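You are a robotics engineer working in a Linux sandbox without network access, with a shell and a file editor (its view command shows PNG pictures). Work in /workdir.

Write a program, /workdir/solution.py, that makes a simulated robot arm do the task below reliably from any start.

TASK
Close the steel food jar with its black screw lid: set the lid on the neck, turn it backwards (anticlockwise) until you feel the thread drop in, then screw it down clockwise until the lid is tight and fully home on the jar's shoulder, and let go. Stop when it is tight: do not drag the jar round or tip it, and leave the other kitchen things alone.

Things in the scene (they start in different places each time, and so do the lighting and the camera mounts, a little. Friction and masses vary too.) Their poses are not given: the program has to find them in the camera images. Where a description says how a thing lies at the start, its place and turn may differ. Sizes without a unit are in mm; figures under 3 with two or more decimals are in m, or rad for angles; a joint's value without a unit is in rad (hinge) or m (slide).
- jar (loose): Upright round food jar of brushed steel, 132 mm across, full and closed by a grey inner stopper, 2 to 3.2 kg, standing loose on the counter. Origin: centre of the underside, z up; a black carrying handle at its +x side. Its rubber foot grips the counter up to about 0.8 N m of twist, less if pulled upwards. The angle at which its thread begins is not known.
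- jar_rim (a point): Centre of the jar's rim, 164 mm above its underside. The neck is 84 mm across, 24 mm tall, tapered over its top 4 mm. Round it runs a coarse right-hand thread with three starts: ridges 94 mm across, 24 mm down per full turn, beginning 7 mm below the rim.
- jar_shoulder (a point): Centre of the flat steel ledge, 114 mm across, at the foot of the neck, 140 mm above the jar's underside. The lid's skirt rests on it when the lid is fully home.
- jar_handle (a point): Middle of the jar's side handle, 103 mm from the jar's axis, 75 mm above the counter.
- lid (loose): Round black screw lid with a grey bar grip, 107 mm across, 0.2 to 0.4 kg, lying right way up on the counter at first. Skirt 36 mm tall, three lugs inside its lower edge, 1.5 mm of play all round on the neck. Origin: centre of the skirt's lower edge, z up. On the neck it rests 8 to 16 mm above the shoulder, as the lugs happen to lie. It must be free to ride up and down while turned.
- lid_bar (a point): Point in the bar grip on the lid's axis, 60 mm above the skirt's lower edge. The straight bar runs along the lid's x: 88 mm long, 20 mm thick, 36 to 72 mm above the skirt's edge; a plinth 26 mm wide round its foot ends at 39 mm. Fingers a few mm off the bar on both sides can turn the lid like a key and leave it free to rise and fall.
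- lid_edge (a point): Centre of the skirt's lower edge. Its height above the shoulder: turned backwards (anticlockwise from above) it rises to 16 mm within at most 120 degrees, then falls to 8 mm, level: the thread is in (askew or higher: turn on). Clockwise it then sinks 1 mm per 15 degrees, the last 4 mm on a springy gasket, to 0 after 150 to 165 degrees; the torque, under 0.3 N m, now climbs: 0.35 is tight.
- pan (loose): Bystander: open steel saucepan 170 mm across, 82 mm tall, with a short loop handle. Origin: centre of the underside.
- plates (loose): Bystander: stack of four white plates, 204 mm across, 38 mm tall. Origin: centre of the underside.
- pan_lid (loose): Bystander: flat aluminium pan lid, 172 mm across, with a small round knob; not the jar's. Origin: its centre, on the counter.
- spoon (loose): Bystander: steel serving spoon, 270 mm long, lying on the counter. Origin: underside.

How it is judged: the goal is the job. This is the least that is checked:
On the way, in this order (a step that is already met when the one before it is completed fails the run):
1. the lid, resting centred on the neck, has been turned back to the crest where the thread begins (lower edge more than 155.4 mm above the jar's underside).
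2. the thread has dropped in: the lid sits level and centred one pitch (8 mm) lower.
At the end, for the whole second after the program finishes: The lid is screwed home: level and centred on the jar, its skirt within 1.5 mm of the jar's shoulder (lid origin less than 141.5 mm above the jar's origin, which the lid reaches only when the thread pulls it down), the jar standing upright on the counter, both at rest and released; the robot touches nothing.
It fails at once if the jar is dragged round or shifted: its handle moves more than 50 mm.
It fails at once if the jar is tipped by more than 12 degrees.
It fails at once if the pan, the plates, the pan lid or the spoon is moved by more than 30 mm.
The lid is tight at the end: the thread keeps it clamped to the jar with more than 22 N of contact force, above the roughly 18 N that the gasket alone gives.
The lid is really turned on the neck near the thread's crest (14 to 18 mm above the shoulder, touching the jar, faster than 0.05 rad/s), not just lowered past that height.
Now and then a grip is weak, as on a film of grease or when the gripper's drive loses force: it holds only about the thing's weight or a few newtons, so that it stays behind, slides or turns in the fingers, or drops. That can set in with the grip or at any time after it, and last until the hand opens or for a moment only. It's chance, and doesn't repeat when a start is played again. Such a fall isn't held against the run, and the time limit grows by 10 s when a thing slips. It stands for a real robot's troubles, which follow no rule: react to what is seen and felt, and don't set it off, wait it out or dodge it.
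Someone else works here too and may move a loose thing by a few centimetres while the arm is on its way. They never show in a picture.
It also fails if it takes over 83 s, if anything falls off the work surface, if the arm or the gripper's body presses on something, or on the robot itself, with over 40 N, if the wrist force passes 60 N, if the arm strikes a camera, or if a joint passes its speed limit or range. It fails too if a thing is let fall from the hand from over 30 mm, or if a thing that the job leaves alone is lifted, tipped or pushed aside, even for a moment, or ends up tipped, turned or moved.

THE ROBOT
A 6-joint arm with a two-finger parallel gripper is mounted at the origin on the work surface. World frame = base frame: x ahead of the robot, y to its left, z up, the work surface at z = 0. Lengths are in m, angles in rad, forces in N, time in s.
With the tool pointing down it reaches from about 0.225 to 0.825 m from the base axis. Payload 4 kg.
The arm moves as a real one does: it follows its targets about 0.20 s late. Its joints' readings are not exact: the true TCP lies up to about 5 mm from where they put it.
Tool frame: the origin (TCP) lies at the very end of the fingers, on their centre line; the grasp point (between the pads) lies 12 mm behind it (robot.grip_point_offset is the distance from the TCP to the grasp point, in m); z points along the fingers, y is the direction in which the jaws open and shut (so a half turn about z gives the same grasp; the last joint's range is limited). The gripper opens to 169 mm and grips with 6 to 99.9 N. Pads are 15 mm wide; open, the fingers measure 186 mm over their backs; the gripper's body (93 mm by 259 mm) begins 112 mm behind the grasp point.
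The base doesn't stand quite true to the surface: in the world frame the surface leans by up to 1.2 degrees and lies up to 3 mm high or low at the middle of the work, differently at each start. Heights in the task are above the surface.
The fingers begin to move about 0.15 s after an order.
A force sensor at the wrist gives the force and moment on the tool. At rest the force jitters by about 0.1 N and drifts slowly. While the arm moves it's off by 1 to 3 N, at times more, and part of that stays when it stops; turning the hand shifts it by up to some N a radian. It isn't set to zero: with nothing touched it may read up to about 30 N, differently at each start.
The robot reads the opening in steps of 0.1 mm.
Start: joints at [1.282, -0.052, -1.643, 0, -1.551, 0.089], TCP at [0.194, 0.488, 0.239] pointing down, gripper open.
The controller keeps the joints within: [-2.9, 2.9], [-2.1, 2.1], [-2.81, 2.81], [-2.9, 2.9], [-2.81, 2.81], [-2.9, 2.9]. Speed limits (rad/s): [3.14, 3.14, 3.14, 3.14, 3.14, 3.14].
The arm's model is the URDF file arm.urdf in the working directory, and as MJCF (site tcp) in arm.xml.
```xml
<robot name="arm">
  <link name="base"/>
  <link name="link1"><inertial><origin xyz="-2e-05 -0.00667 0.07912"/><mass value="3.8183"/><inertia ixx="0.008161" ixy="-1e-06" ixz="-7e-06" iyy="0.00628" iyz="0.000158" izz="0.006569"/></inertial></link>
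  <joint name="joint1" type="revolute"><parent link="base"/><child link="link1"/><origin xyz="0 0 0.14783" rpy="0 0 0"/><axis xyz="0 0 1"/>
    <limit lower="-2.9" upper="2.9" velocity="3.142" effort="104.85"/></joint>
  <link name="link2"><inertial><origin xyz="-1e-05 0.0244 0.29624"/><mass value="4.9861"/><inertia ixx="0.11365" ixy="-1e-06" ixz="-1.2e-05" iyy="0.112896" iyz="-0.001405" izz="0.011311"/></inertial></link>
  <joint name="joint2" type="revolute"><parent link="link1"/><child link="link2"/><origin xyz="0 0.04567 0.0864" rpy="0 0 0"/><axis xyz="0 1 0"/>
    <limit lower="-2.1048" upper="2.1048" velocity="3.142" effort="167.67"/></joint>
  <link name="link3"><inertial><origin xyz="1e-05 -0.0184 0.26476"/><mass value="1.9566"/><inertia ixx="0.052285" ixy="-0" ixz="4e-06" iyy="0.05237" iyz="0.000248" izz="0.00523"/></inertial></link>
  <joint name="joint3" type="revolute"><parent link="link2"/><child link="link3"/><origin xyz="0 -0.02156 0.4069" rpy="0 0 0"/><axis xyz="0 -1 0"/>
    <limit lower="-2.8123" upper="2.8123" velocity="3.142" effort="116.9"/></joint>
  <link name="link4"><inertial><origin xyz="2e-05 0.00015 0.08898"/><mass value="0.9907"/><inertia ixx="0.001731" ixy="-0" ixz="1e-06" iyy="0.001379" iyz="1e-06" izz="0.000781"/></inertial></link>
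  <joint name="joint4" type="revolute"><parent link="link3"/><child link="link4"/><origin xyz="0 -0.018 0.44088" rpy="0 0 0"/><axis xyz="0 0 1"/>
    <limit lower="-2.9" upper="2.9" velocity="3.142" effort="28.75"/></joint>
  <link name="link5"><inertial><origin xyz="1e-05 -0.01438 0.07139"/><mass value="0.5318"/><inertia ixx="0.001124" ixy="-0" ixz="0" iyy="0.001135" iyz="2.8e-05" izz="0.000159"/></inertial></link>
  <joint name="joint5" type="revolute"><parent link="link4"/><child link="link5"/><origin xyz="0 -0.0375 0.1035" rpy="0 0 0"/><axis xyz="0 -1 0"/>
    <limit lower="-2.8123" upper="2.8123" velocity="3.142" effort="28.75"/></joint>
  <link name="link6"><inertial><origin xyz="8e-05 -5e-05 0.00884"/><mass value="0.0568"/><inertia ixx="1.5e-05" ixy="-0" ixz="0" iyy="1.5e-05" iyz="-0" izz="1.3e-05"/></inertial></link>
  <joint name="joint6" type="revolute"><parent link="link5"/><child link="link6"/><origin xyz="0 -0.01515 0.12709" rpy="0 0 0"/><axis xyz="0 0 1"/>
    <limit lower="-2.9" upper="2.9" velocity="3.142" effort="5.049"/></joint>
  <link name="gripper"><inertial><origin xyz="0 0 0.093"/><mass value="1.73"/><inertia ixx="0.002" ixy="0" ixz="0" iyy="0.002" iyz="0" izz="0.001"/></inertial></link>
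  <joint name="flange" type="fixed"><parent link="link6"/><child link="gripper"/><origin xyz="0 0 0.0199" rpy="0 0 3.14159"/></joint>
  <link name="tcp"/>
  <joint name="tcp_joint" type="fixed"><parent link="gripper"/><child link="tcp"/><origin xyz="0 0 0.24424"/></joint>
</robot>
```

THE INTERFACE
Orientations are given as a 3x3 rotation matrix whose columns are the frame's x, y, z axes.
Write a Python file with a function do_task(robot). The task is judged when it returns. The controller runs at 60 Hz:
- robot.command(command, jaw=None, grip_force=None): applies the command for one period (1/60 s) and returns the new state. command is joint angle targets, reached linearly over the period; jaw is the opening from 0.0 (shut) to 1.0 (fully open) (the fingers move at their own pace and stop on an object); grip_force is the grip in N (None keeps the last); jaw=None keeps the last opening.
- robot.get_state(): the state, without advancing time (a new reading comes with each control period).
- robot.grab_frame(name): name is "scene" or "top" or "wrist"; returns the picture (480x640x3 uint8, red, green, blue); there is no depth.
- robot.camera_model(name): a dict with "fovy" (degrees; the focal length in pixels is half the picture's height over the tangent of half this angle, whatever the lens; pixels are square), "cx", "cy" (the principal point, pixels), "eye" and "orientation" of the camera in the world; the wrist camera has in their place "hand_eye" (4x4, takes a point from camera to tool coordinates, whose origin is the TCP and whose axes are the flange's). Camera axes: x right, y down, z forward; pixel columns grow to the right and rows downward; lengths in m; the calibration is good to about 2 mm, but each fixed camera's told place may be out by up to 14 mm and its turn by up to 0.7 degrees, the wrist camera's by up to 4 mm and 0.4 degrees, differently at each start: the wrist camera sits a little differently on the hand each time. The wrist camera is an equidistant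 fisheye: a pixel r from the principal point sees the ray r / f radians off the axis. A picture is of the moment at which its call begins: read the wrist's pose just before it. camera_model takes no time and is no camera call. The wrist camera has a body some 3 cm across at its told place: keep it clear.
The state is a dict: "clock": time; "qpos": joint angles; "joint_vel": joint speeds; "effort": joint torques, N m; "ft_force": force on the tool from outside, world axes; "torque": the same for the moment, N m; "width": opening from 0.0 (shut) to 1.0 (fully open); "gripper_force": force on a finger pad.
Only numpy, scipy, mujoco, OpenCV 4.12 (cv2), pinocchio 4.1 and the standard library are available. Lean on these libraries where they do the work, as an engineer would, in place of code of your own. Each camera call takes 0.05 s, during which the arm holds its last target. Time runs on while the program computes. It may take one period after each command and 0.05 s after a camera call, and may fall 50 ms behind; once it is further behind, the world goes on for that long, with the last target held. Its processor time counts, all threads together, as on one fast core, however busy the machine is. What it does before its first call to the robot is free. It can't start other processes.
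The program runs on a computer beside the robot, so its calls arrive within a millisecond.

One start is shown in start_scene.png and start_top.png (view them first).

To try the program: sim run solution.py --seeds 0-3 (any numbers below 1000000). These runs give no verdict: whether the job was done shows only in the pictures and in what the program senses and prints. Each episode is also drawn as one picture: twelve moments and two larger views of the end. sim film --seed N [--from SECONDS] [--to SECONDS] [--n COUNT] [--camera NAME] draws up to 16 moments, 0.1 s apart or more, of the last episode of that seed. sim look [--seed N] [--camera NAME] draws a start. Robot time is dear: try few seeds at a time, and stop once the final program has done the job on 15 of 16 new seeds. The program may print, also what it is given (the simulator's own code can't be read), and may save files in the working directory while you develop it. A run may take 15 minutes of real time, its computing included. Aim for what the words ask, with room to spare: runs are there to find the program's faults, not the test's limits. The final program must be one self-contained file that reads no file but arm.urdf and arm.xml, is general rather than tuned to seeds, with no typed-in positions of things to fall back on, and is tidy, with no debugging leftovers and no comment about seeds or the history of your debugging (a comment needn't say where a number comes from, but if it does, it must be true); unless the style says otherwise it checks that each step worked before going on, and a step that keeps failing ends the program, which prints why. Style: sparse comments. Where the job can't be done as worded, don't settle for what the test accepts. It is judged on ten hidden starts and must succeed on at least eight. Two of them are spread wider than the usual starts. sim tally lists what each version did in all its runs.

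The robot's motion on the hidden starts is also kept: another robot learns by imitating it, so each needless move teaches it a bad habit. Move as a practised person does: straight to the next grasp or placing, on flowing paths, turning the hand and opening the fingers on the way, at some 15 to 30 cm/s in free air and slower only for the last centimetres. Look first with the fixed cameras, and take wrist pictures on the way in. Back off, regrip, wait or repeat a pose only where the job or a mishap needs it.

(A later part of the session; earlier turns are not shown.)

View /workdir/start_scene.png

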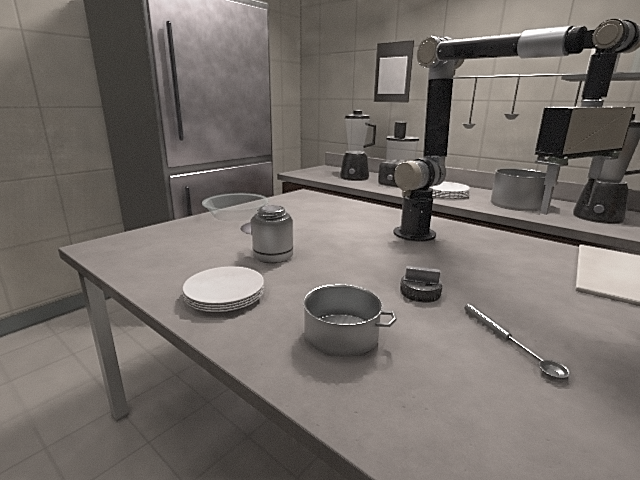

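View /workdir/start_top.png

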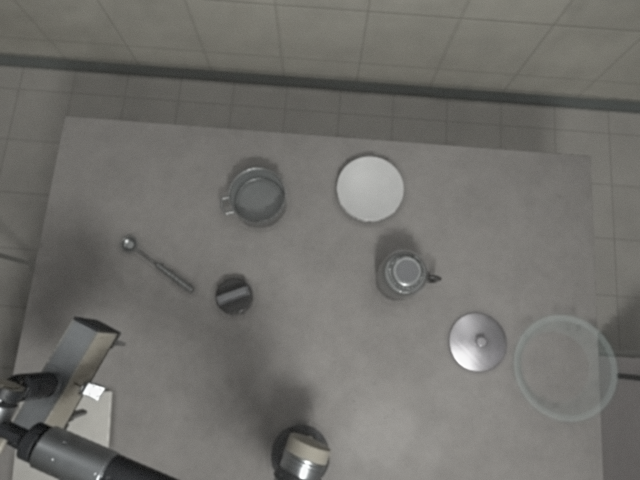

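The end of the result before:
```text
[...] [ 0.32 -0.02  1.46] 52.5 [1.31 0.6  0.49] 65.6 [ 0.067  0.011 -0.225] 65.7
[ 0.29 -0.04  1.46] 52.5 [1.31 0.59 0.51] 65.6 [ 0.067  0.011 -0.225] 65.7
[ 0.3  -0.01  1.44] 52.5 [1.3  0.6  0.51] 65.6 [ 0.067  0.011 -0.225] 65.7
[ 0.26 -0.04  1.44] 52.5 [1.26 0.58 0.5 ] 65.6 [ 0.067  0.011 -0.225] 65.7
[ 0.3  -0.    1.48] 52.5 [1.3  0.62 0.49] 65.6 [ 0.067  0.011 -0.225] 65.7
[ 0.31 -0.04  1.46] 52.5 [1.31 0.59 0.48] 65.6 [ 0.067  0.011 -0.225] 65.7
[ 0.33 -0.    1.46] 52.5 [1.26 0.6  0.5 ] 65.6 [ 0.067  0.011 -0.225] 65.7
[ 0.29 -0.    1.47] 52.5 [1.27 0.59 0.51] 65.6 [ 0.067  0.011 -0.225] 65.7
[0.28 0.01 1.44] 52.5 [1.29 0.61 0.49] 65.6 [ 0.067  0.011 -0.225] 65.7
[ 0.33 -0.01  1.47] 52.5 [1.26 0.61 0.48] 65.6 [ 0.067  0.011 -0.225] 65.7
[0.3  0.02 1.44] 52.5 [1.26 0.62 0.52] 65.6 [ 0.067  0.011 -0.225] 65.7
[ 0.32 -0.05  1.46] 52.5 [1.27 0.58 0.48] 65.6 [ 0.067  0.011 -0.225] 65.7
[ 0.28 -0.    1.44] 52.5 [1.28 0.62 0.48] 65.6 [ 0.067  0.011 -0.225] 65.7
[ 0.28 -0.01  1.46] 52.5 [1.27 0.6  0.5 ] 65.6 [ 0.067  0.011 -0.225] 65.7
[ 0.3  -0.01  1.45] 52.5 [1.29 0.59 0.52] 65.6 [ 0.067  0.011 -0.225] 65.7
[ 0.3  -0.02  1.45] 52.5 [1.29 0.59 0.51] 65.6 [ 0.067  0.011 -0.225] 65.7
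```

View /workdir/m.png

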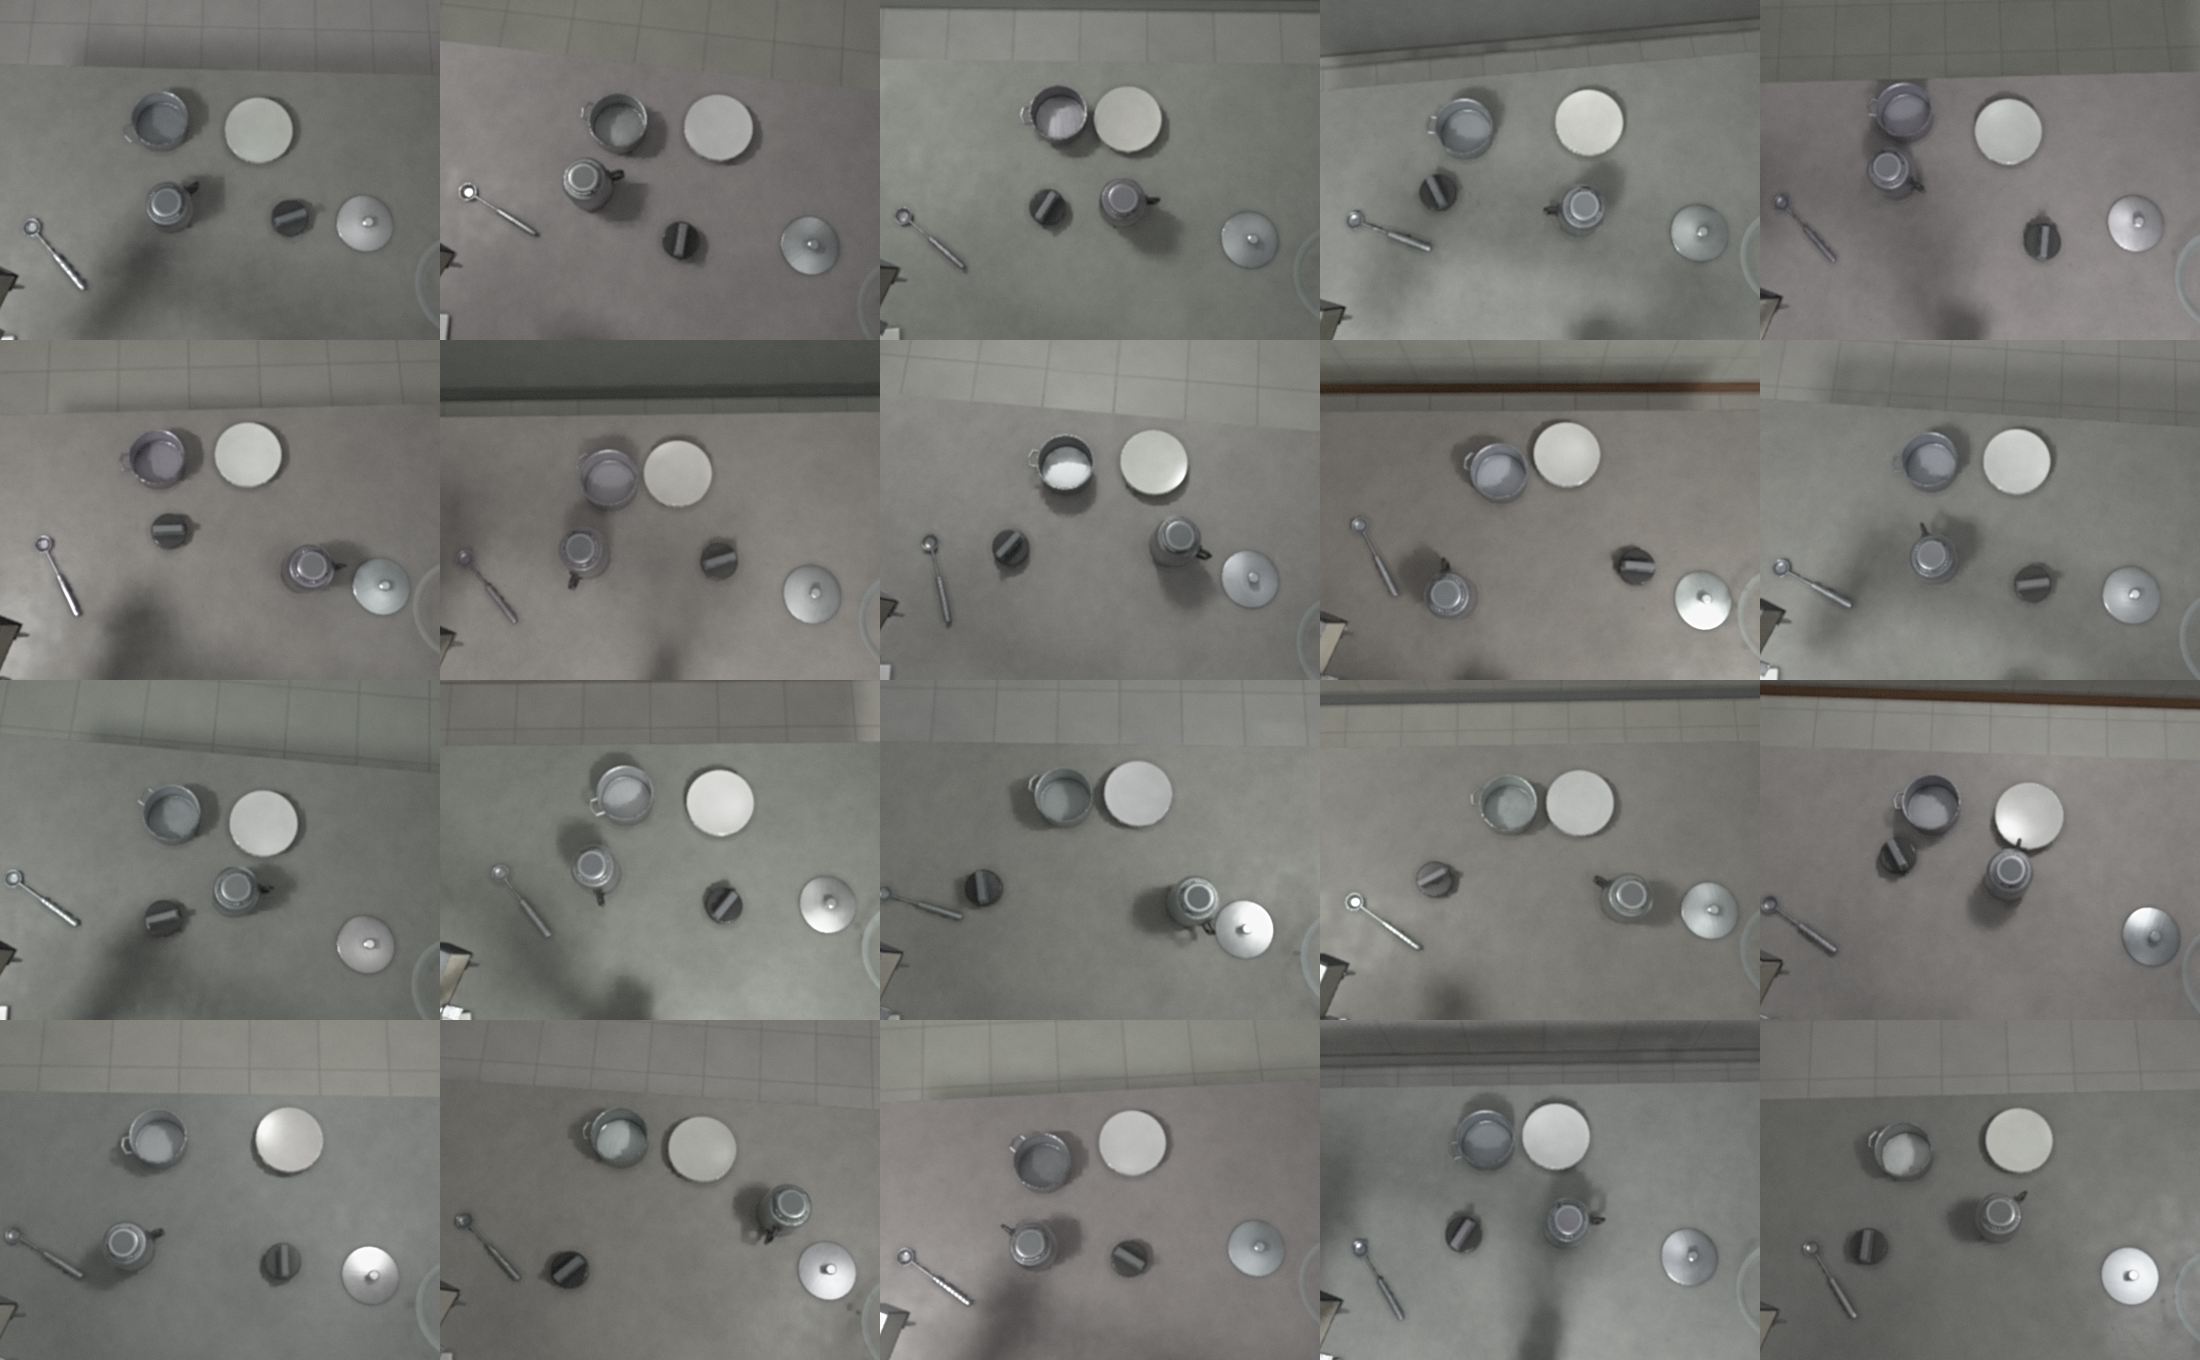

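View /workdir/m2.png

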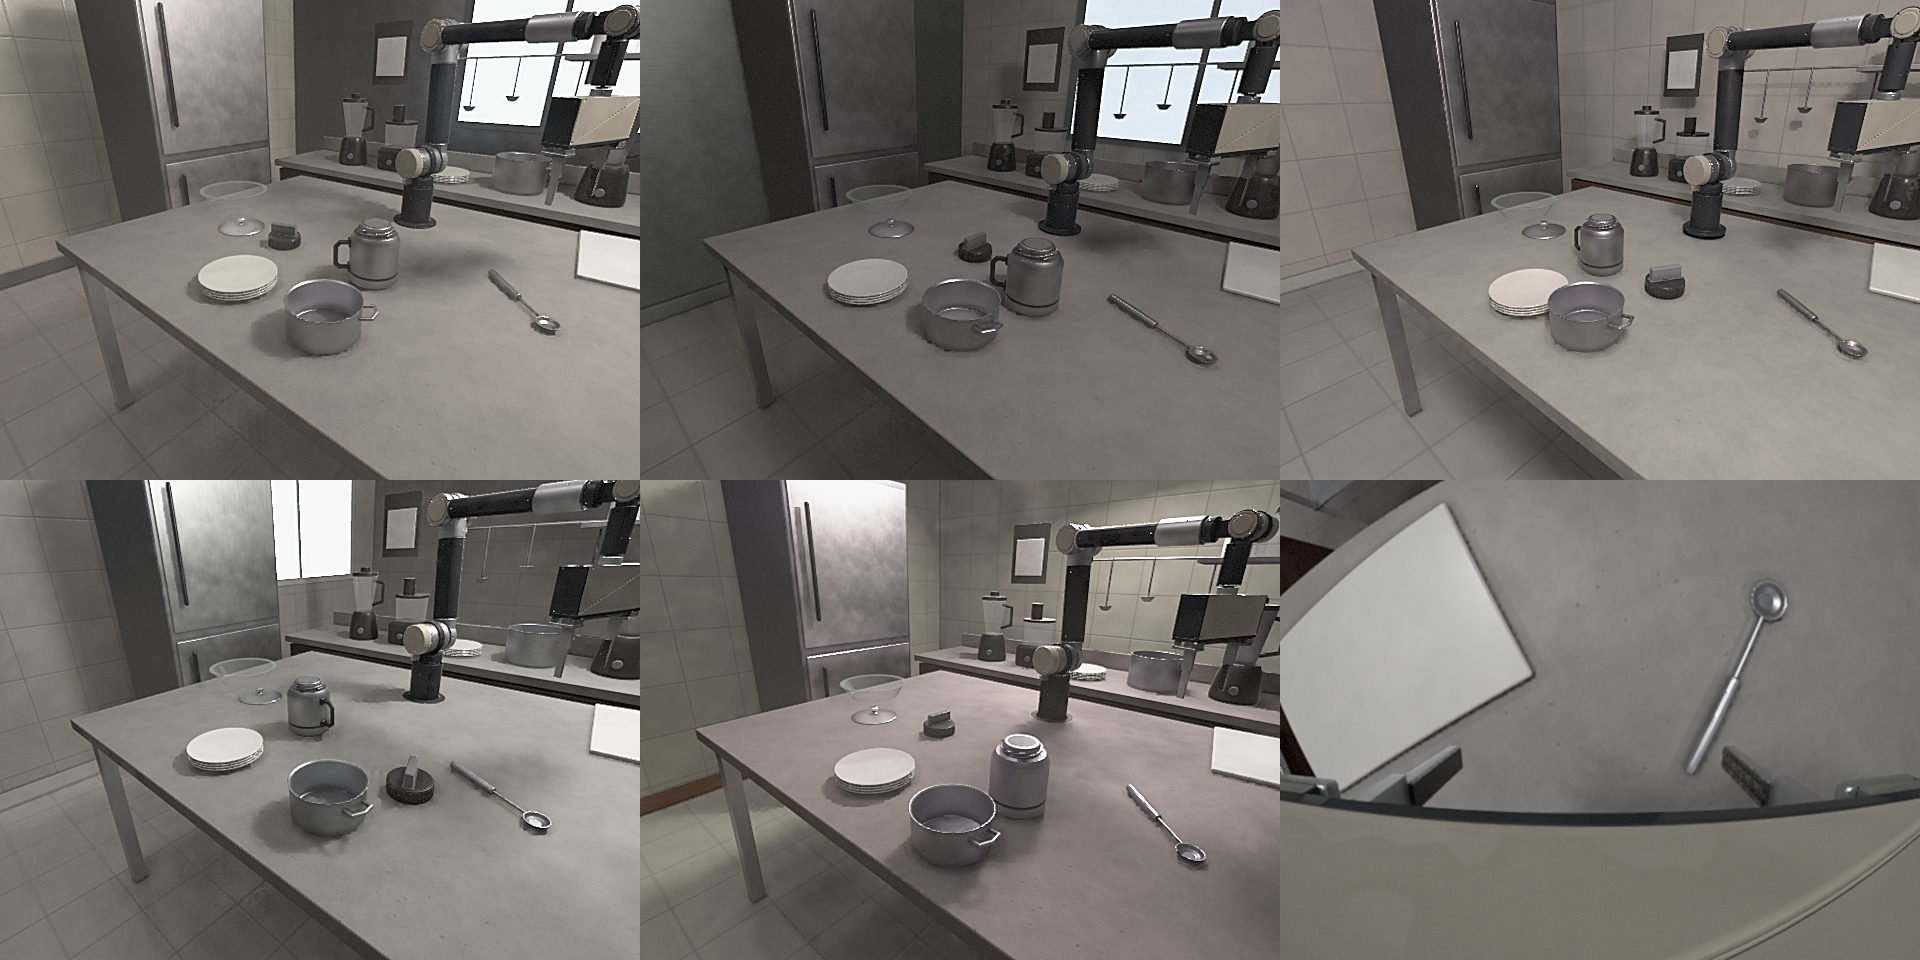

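```bash
cd /workdir; python -c "
import cv2,numpy as np,pickle
D=[pickle.load(open(f'data/s{i}.pkl','rb')) for i in range(20)]
J={0:(168,205),1:(146,183),2:(243,200),4:(130,170),13:(308,215),14:(250,192),16:(349,190),19:(240,196)}
L={0:(290,217),1:(241,241),2:(168,207),4:(282,240),13:(116,199),14:(137,177),16:(129,249),19:(109,226)}
R=[]
for S in (J,L):
  I=[cv2.resize(D[i]['top'][60+y-40:60+y+40,100+x-40:100+x+40,::-1],None,fx=5,fy=5,interpolation=cv2.INTER_CUBIC) for i,(x,y) in S.items()]
  R+=[np.hstack(I[:4]),np.hstack(I[4:])]
cv2.imwrite('m.png',np.vstack(R))"
```

View /workdir/m.png

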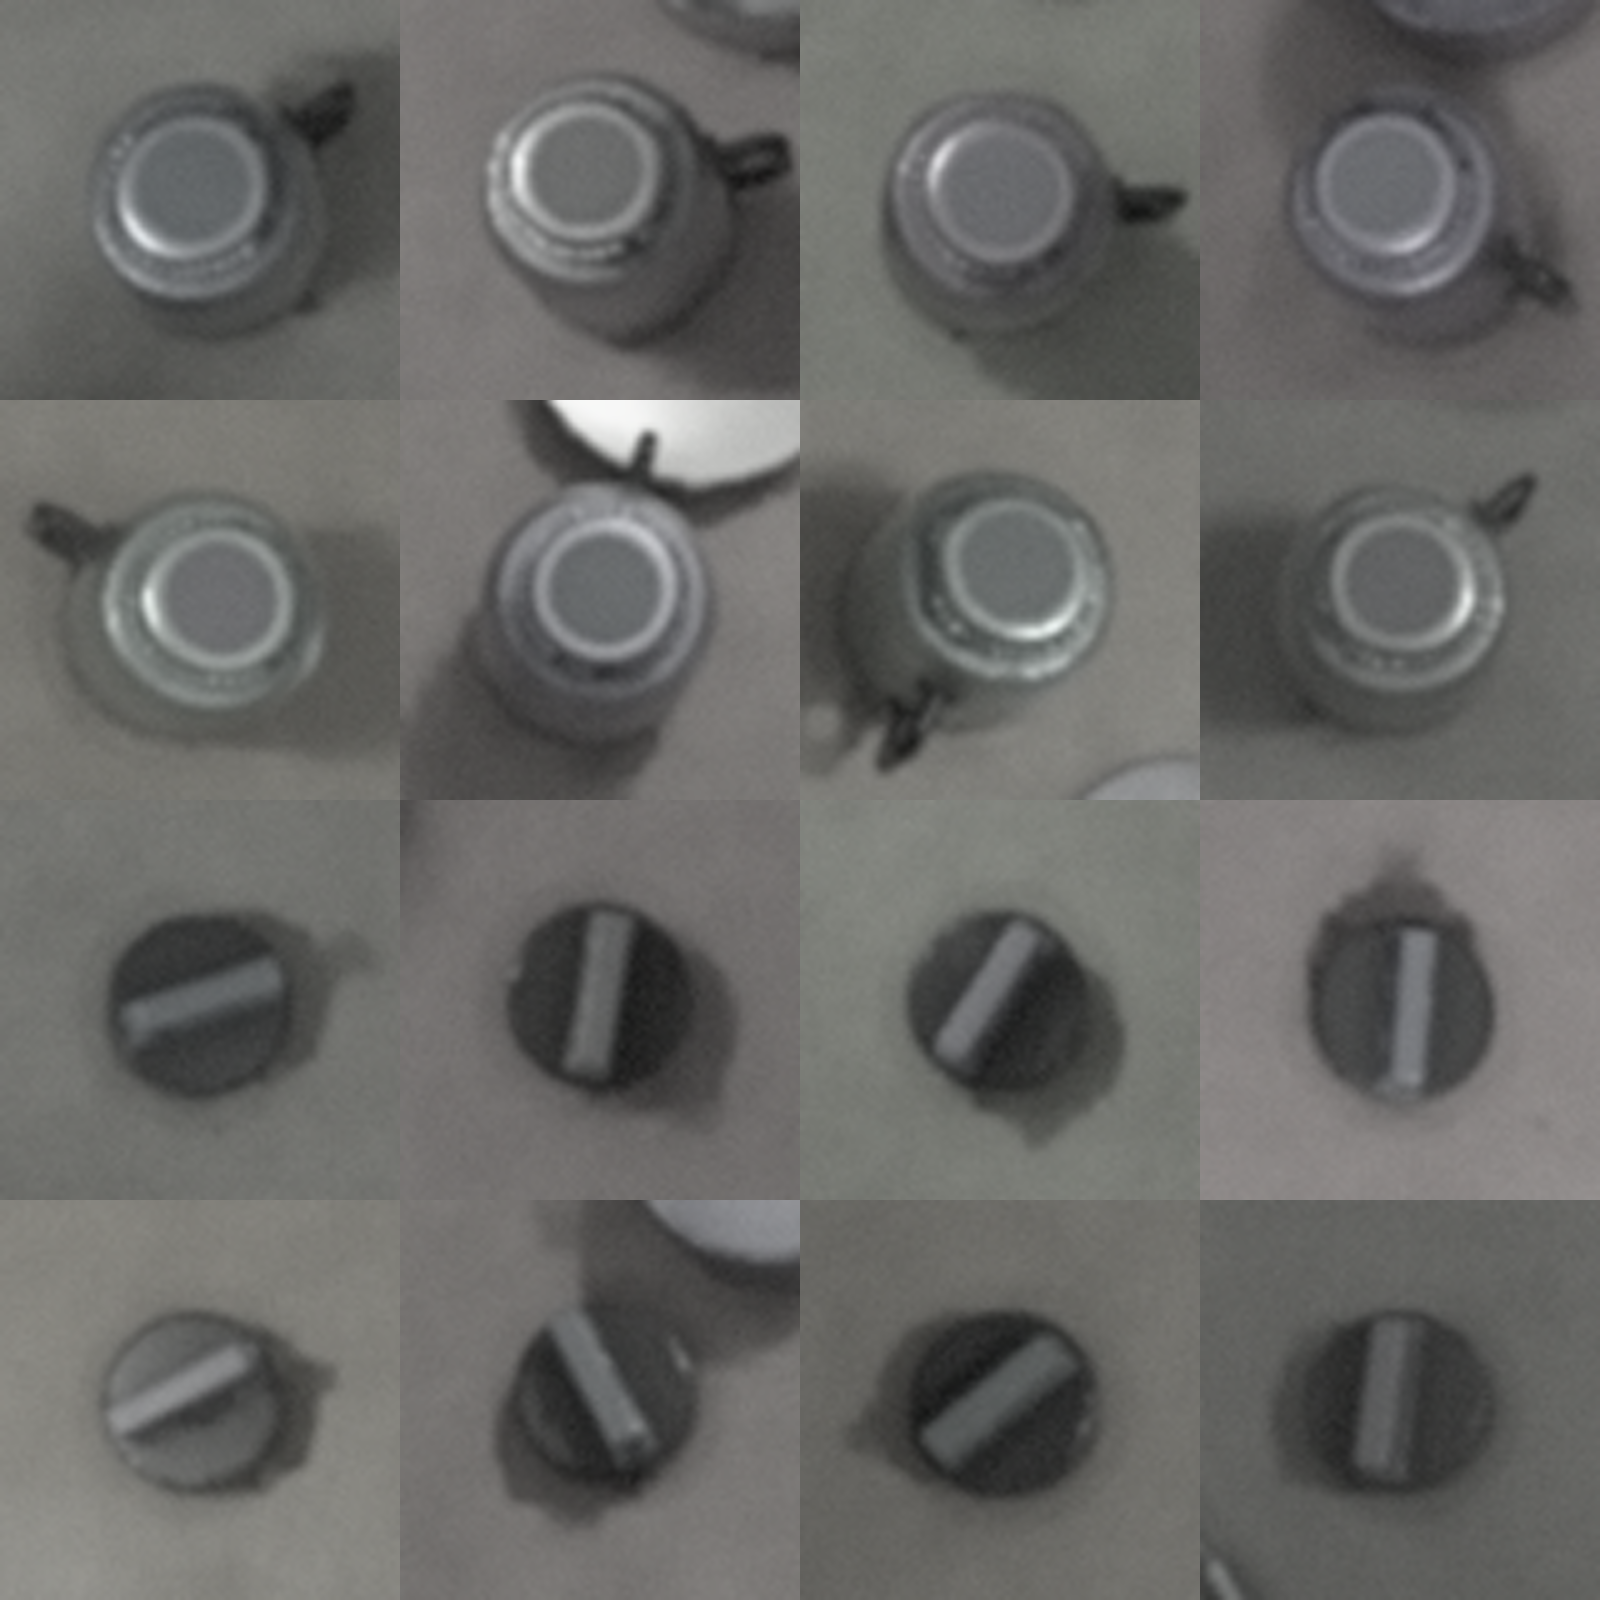

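```bash
cd /workdir; cat > vis.py <<'E'
import cv2, numpy as np
from scipy.optimize import least_squares
from scipy.spatial.transform import Rotation
cv2.setNumThreads(1)
RIM_Z, LID_R, LID_TOP, BAR_TOP = 0.164, 0.0535, 0.036, 0.072

class View:
    """One picture, as log brightness, with the pose of its camera."""
    def __init__(self, image, model, pose, fisheye):
        self.image=image
        self.grey = np.log(cv2.cvtColor(image, cv2.COLOR_RGB2GRAY).astype(np.float32) + 12)
        self.focal = image.shape[0] / 2 / np.tan(np.radians(model["fovy"]) / 2)
        self.centre = np.array([model["cx"], model["cy"]])
        self.rot, self.eye, self.fisheye = pose[:3, :3], pose[:3, 3], fisheye

    def project(self, points):
        p = (points - self.eye) @ self.rot
        if self.fisheye:
            r = np.hypot(p[..., 0], p[..., 1]) + 1e-12
            scale = np.arctan2(r, p[..., 2]) / r
        else:
            scale = 1 / p[..., 2]
        return self.centre + self.focal * p[..., :2] * scale[..., None]

    def sample(self, pixels):
        return cv2.remap(self.grey, pixels.astype(np.float32), None, cv2.INTER_LINEAR, borderMode=cv2.BORDER_REPLICATE)

    def plan(self, xs, ys, z):
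        grid = np.stack(np.broadcast_arrays(xs[:, None], ys[None, :], z), -1)
        return self.sample(self.project(grid))

def shifted(img, dx, dy):
    return cv2.warpAffine(img, np.float32([[1,0,dy],[0,1,dx]]), img.shape[::-1], flags=cv2.INTER_LINEAR|cv2.WARP_INVERSE_MAP, borderMode=cv2.BORDER_REPLICATE)

def find_jar(view, xs, ys, z):
    step = xs[1]-xs[0]
    img = cv2.GaussianBlur(view.plan(xs, ys, z), (0,0), 0.0015/step)
    score = np.zeros_like(img)
    angles=np.linspace(0, 2*np.pi, 20, endpoint=False)
    for a in angles:
        d=np.array([np.cos(a), np.sin(a)])/step
        inner, ring, outer = (shifted(img, *(r*d)) for r in (0.026, 0.0355, 0.044))
        score += np.clip(np.minimum(ring-inner, ring-outer), -0.08, 0.08) - np.minimum(abs(inner-img),0.08)*0.5
    score/=len(angles)*0.08
    i,j=np.unravel_index(score.argmax(), score.shape)
    return np.array([xs[i],ys[j],z]), score

def find_lid(view, xs, ys, z):
    step = xs[1]-xs[0]
    top = cv2.GaussianBlur(view.plan(xs, ys, z+LID_TOP), (0,0), 0.0015/step)
    bar = cv2.GaussianBlur(view.plan(xs, ys, z+BAR_TOP), (0,0), 0.002/step)
    disc = np.zeros_like(top)
    for a in np.linspace(0, 2*np.pi, 16, endpoint=False):
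        d=np.array([np.cos(a), np.sin(a)])/step
        disc += np.clip(shifted(top,*(0.066*d))-shifted(top,*(0.048*d)), -0.15,0.15)/(16*0.15)
    yaws=np.linspace(0,np.pi,18,endpoint=False); bars=[]
    for a in yaws:
        d=np.array([np.cos(a), np.sin(a)])/step; n=np.array([-d[1],d[0]])
        ridge=np.clip(bar-np.maximum(shifted(bar,*(0.021*n)),shifted(bar,*(-0.021*n))),-0.2,0.2)
        bars.append((ridge+shifted(ridge,*(0.03*d))+shifted(ridge,*(-0.03*d)))/0.6)
    bars=np.array(bars)
    score=(disc+bars.max(0))/2
    i,j=np.unravel_index(score.argmax(), score.shape)
    w=np.maximum(bars[:,i,j],0)**2
    return np.array([xs[i],ys[j],z]), np.angle(w@np.exp(2j*yaws))/2, score
def fixed(img,m):
    T=np.eye(4);T[:3,:3]=m['orientation'];T[:3,3]=m['eye'];return View(img,m,T,False)
XS,YS=np.arange(0.2,0.8,0.003),np.arange(-0.55,0.55,0.003)
E
cat > t1.py <<'E'
from vis import *
import pickle,time
def sec(s):
    i,j=np.unravel_index(s.argmax(), s.shape); t=s.copy(); t[max(i-12,0):i+12,max(j-12,0):j+12]=-9; return '%.2f %.2f'%(s.max(),t.max())
for i in range(20):
    d=pickle.load(open(f'data/s{i}.pkl','rb')); v=fixed(d['top'],d['top_m'])
    t=time.time(); j,s=find_jar(v,XS,YS,RIM_Z); l,y,s2=find_lid(v,XS,YS,0); 
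    print(i,j.round(3),sec(s),l.round(3),round(y,2),sec(s2),round(time.time()-t,3),(v.project(j)-[100,60]).round(),(v.project(l)-[100,60]).round(),np.linalg.norm((j-l)[:2]).round(2))
E
python t1.py
```

```text
0 [0.506 0.119 0.164] 0.90 -0.01 [ 0.482 -0.235  0.   ] -1.25 0.97 0.55 0.069 [166. 202.] [289. 220.] 0.35
1 [0.551 0.209 0.164] 0.85 0.03 [ 0.425 -0.076  0.   ] -0.06 1.00 0.58 0.065 [143. 177.] [241. 242.] 0.31
2 [ 0.497 -0.097  0.164] 0.58 -0.01 [0.482 0.116 0.   ] -0.53 1.00 0.50 0.06 [242. 197.] [170. 209.] 0.21
3 [ 0.485 -0.127  0.164] 0.75 -0.02 [0.584 0.278 0.   ] 0.39 1.00 0.66 0.063 [264. 205.] [121. 193.] 0.42
4 [0.623 0.224 0.164] 0.65 -0.00 [ 0.416 -0.205  0.   ] -0.15 1.00 0.60 0.067 [127. 167.] [281. 242.] 0.48
5 [ 0.425 -0.274  0.164] 0.56 -0.01 [0.557 0.119 0.   ] 1.56 1.00 0.71 0.067 [311. 225.] [170. 193.] 0.41
6 [0.506 0.182 0.164] 0.77 -0.01 [ 0.485 -0.208  0.   ] -1.28 1.00 0.56 0.062 [139. 208.] [278. 222.] 0.39
7 [ 0.548 -0.223  0.164] 0.73 0.00 [0.494 0.248 0.   ] -0.61 1.00 0.62 0.062 [299. 195.] [133. 209.] 0.47
8 [0.368 0.23  0.164] 0.77 0.01 [ 0.452 -0.307  0.   ] 1.48 0.97 0.61 0.059 [125. 254.] [312. 227.] 0.54
9 [0.464 0.131 0.164] 0.52 -0.01 [ 0.419 -0.157  0.   ] -1.39 0.98 0.67 0.059 [171. 215.] [272. 243.] 0.29
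10 [ 0.521 -0.052  0.164] 0.72 -0.01 [0.431 0.14  0.   ] -1.22 0.91 0.57 0.059 [235. 207.] [166. 239.] 0.21
11 [0.518 0.185 0.164] 0.87 -0.02 [ 0.422 -0.19   0.   ] -0.69 1.00 0.59 0.061 [151. 185.] [282. 225.] 0.39
12 [ 0.452 -0.259  0.164] 0.70 -0.00 [0.497 0.335 0.   ] 0.18 1.00 0.68 0.06 [318. 217.] [107. 208.] 0.6
13 [ 0.473 -0.247  0.164] 0.91 0.01 [0.548 0.311 0.   ] -1.11 0.87 0.65 0.06 [312. 214.] [118. 200.] 0.56
14 [ 0.557 -0.073  0.164] 0.84 -0.02 [0.611 0.26  0.   ] 0.56 0.91 0.65 0.059 [250. 190.] [137. 177.] 0.34
15 [0.461 0.239 0.164] 0.90 0.00 [ 0.422 -0.202  0.   ] 0.02 0.99 0.59 0.058 [123. 222.] [281. 244.] 0.44
16 [ 0.587 -0.367  0.164] 0.87 -0.01 [0.368 0.233 0.   ] -0.78 1.00 0.71 0.058 [352. 183.] [131. 252.] 0.64
17 [0.443 0.185 0.164] 0.47 -0.01 [ 0.392 -0.088  0.   ] 0.96 1.00 0.56 0.058 [149. 224.] [248. 241.] 0.28
18 [ 0.503 -0.091  0.164] 0.60 -0.00 [0.482 0.203 0.   ] -0.59 1.00 0.64 0.061 [248. 199.] [146. 217.] 0.29
19 [ 0.554 -0.07   0.164] 0.92 -0.01 [0.485 0.308 0.   ] -0.1 1.00 0.55 0.059 [240. 192.] [113. 227.] 0.38
```

```bash
cd /workdir; cat > kin.py <<'E'
import mujoco, numpy as np
from scipy.spatial.transform import Rotation
M=mujoco.MjModel.from_xml_path('arm.xml'); D=mujoco.MjData(M)
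def fk(q):
    D.qpos[:]=q; mujoco.mj_kinematics(M,D); T=np.eye(4); T[:3,:3]=D.site_xmat[0].reshape(3,3); T[:3,3]=D.site_xpos[0]; return T
def down(yaw):
    c,s=np.cos(yaw),np.sin(yaw); return np.array([[c,s,0],[s,-c,0],[0,0,-1.]])
def ik(p,R,q):
    q=q.copy(); J=np.zeros((6,6))
    for _ in range(20):
        T=fk(q); e=np.r_[p-T[:3,3],Rotation.from_matrix(R@T[:3,:3].T).as_rotvec()]
        if abs(e).max()<1e-6:break
        mujoco.mj_comPos(M,D); mujoco.mj_jacSite(M,D,J[:3],J[3:],0)
        q+=np.clip(np.linalg.solve(J,e),-.4,.4)
    return q
E
python -c "
from kin import *
q=np.array([1.282, -0.052, -1.643, 0, -1.551, 0.089]);print(fk(q).round(3))
for y in (0,1,2,3): q=ik(np.array([.5,0,.2]),down(y),q); print(y,q.round(3))"
cat > p1.py <<'E'
import pickle,hashlib
E
cat vis.py kin.py >> p1.py; cat >> p1.py <<'E'
def do_task(robot):
    log=[];fr=[]
    s=robot.get_state(); q=s['qpos'].copy(); T=fk(q)
    v=fixed(robot.grab_frame('top'),robot.camera_model('top')); wm=robot.camera_model('wrist')
    jar,_=find_jar(v,XS,YS,RIM_Z); lid,ly,_=find_lid(v,XS,YS,0)
    cur=np.r_[T[:3,3],np.arctan2(T[1,0],T[0,0])]
    def snap(tag):
        s=robot.get_state(); fr.append((tag,s,robot.grab_frame('wrist')))
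    def go(g,dur,jaw=None,every=0):
        nonlocal cur,q
        t0=robot.get_state()['clock'];k=0
        while True:
            t=robot.get_state()['clock']+1/60-t0; u=min(t/dur,1); x=cur+(g-cur)*(10*u**3-15*u**4+6*u**5)
            q=ik(x[:3],down(x[3]),q); s=robot.command(q,jaw); log.append((q,s)); k+=1
            if every and k%every==0: snap('m')
            if t>dur+0.45:break
        cur=g; snap('s')
    y=ly+np.pi*np.round((cur[3]-1.2-ly)/np.pi)
    go(np.r_[lid[:2],0.25,y],2.2,0.4,20)
    go(np.r_[lid[:2],0.12,y],1.0)
    go(np.r_[lid[:2],0.25,y],0.8,0.118)
    go(np.r_[jar[:2]-0.08*np.array([np.cos(y),np.sin(y)]),0.25,y],2.)
    go(np.r_[jar[:2],0.22,y],0.8)
    pickle.dump(dict(log=log,fr=fr,wm=wm,jar=jar,lid=lid,ly=ly),open('data/p1_%s.pkl'%hashlib.md5(str(v.eye).encode()).hexdigest()[:4],'wb'))
E
sim run p1.py --seeds 0-2; ls data
```

```text
[[ 0.369  0.929 -0.     0.194]
 [ 0.929 -0.369 -0.     0.488]
 [-0.     0.    -1.     0.238]
 [ 0.     0.     0.     1.   ]]
0 [ 0.093 -0.11  -1.768 -0.    -1.484  0.093]
1 [ 0.093 -0.11  -1.768 -0.    -1.484 -0.907]
2 [ 0.093 -0.11  -1.768  0.    -1.484 -1.907]
3 [ 0.093 -0.11  -1.768  0.    -1.484 -2.907]
seed 0: ran (10.76 s, 0.06 s of it while the program computed)
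  peaks (forces smoothed over 0.04 s; joint_speed as a share of its limit): {'wrist_N': 5.28, 'joint_speed': 0.57}
seed 1: ran (10.76 s, 0.06 s of it while the program computed)
  peaks (forces smoothed over 0.04 s; joint_speed as a share of its limit): {'wrist_N': 2.16, 'joint_speed': 0.25}
seed 2: ran (10.76 s, 0.06 s of it while the program computed)
  peaks (forces smoothed over 0.04 s; joint_speed as a share of its limit): {'wrist_N': 3.94, 'joint_speed': 0.43}; upsets: ['lid was moved 19 mm at 3.5 s']
seed 0 drawn, picture: /workdir/pics/film_24_0.png
seed 1 drawn, picture: /workdir/pics/film_24_1.png
seed 2 drawn, picture: /workdir/pics/film_24_2.png
3 run
p1_13be.pkl
p1_22c7.pkl
p1_989d.pkl
s0.pkl
s1.pkl
s10.pkl
s11.pkl
s12.pkl
s13.pkl
s14.pkl
s15.pkl
s16.pkl
s17.pkl
s18.pkl
s19.pkl
s2.pkl
s3.pkl
s4.pkl
s5.pkl
s6.pkl
s7.pkl
s8.pkl
s9.pkl
```

```bash
cd /workdir; cat > t2.py <<'E'
import pickle,glob,cv2,numpy as np
rows=[]
for f in sorted(glob.glob('data/p1_*')):
    d=pickle.load(open(f,'rb')); S=[x[2][:340,:,::-1] for x in d['fr'] if x[0]=='s']
    rows.append(np.vstack([S[0],S[1],S[3],S[4]]))
cv2.imwrite('m.png',np.hstack(rows))
t=np.array([s['clock'] for q,s in d['log']]);C=np.array([q for q,s in d['log']]);Q=np.array([s['qpos'] for q,s in d['log']]);V=np.array([s['joint_vel'] for q,s in d['log']])
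for i in range(30,80): print('%.3f'%t[i],C[i,0].round(4),Q[i,0].round(4),V[i,0].round(3),d['log'][i][1]['ft_force'].round(2),d['log'][i][1]['torque'].round(3),round(d['log'][i][1]['width'],3))
try:
    import matplotlib; print('mpl')
except Exception as e: print(e)
E
python t2.py
```

View /workdir/m.png

```text
0.675 1.1938 1.2531 -0.239 [ -0.75  -0.91 -10.99] [ 0.204  0.192 -0.034] 0.447
0.692 1.1862 1.249 -0.255 [ -0.38  -1.04 -10.84] [ 0.202  0.197 -0.036] 0.433
0.708 1.1781 1.2446 -0.272 [-0.13 -1.28 -9.26] [ 0.195  0.182 -0.038] 0.423
0.725 1.1698 1.24 -0.287 [ -0.79  -2.   -10.04] [ 0.206  0.17  -0.036] 0.416
0.742 1.1609 1.235 -0.304 [ -0.88  -1.83 -10.94] [ 0.206  0.181 -0.032] 0.412
0.758 1.1516 1.2298 -0.323 [ -0.36  -2.15 -11.01] [ 0.207  0.171 -0.029] 0.408
0.775 1.142 1.2243 -0.34 [-0.91 -2.44 -9.88] [ 0.206  0.179 -0.037] 0.406
0.792 1.1318 1.2184 -0.36 [-1.03 -2.21 -9.43] [ 0.214  0.185 -0.037] 0.404
0.808 1.1211 1.2123 -0.38 [-0.44 -1.62 -8.43] [ 0.215  0.183 -0.037] 0.403
0.825 1.11 1.2058 -0.401 [-0.26 -1.6  -9.15] [ 0.216  0.182 -0.034] 0.402
0.892 1.0606 1.1767 -0.455 [ 1.   -4.54 -9.5 ] [ 0.082  0.116 -0.034] 0.401
0.908 1.047 1.1691 -0.458 [  1.16  -4.34 -10.13] [ 0.084  0.121 -0.032] 0.401
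0.925 1.0329 1.1613 -0.467 [-0.58 -3.12 -8.47] [ 0.089  0.149 -0.036] 0.401
0.942 1.0182 1.1534 -0.477 [ -1.35  -2.29 -10.05] [ 0.172  0.134 -0.035] 0.4
0.958 1.0029 1.1451 -0.546 [-3.98  2.03 -9.05] [0.575 0.458 0.004] 0.4
0.975 0.9873 1.1354 -0.622 [-2.88  0.68 -8.42] [ 0.431  0.345 -0.011] 0.4
0.992 0.971 1.1246 -0.665 [ 0.26 -0.62 -9.04] [ 0.234  0.091 -0.035] 0.4
1.008 0.9541 1.1133 -0.687 [-0.42 -1.32 -9.2 ] [ 0.206  0.112 -0.034] 0.4
1.025 0.9368 1.1016 -0.72 [-0.7  -1.92 -9.48] [ 0.24   0.194 -0.035] 0.4
1.042 0.9189 1.0893 -0.754 [-1.6  -1.87 -9.44] [ 0.226  0.172 -0.033] 0.4
1.058 0.9005 1.0765 -0.781 [-1.28 -2.87 -9.85] [ 0.204  0.143 -0.034] 0.4
1.075 0.8817 1.0632 -0.811 [ -0.93  -3.06 -10.08] [ 0.197  0.144 -0.037] 0.4
1.092 0.8623 1.0495 -0.839 [  0.11  -2.83 -10.11] [ 0.205  0.145 -0.028] 0.4
1.108 0.8424 1.0352 -0.868 [-0.32 -2.11 -8.61] [ 0.197  0.135 -0.033] 0.4
1.125 0.8222 1.0205 -0.897 [-0.4  -2.12 -9.75] [ 0.196  0.129 -0.043] 0.4
1.142 0.8014 1.0053 -0.925 [-1.26 -3.51 -8.76] [ 0.198  0.134 -0.032] 0.4
1.158 0.7802 0.9897 -0.953 [-1.8  -3.28 -9.81] [ 0.198  0.125 -0.034] 0.4
1.175 0.7588 0.9736 -0.982 [ -2.03  -3.16 -10.67] [ 0.188  0.13  -0.022] 0.4
1.192 0.7369 0.9569 -1.01 [-2.43 -3.78 -9.64] [ 0.186  0.117 -0.033] 0.4
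1.208 0.7147 0.9399 -1.038 [ -2.67  -3.73 -10.22] [ 0.183  0.118 -0.04 ] 0.4
1.275 0.6238 0.8678 -1.102 [-1.4  -5.68 -9.11] [ 0.093  0.069 -0.031] 0.4
1.292 0.6007 0.8494 -1.105 [  0.99  -5.95 -10.  ] [ 0.088  0.062 -0.035] 0.4
1.308 0.5775 0.8318 -1.039 [  2.86  -8.1  -10.91] [-0.203 -0.255 -0.035] 0.4
1.325 0.5544 0.8143 -1.046 [ -1.81  -3.84 -12.19] [ 0.246  0.196 -0.027] 0.4
1.342 0.5312 0.7968 -1.07 [ -0.02  -4.5  -12.54] [ 0.098  0.039 -0.029] 0.4
1.358 0.5081 0.7772 -1.247 [ -8.03   2.78 -13.5 ] [ 0.799  0.73  -0.027] 0.4
1.375 0.4853 0.7559 -1.304 [  0.72  -3.96 -12.21] [ 0.201 -0.107 -0.023] 0.4
1.392 0.4626 0.734 -1.318 [  0.97  -4.6  -12.52] [ 0.147 -0.    -0.023] 0.4
1.408 0.44 0.712 -1.322 [  0.66  -5.62 -12.71] [ 0.129  0.046 -0.025] 0.4
1.425 0.4179 0.6898 -1.343 [ -0.98  -3.59 -13.03] [ 0.244  0.135 -0.03 ] 0.4
1.442 0.396 0.6672 -1.36 [ -0.62  -2.56 -12.32] [ 0.152  0.054 -0.027] 0.4
1.458 0.3744 0.6445 -1.365 [  0.56  -2.33 -13.21] [ 0.123  0.036 -0.029] 0.4
1.475 0.3533 0.6217 -1.365 [  0.89  -2.84 -12.86] [ 0.139  0.051 -0.025] 0.4
1.492 0.3325 0.599 -1.366 [  1.45  -3.97 -11.8 ] [ 0.141  0.041 -0.032] 0.4
1.508 0.3121 0.5762 -1.364 [  0.41  -3.19 -12.15] [ 0.146  0.035 -0.029] 0.4
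1.525 0.2923 0.5535 -1.361 [  0.73  -2.93 -13.21] [ 0.145  0.032 -0.018] 0.4
1.542 0.2729 0.5308 -1.357 [ -0.45  -1.61 -12.9 ] [ 0.14   0.036 -0.021] 0.4
1.558 0.2541 0.5083 -1.352 [-0.21 -1.19 -9.98] [ 0.172  0.001 -0.019] 0.4
1.575 0.2358 0.4858 -1.348 [ 0.43 -1.15 -9.65] [ 0.236 -0.139 -0.018] 0.4
1.592 0.2181 0.4634 -1.343 [-0.33 -0.6  -9.96] [ 0.128  0.053 -0.018] 0.4
No module named 'matplotlib'
```

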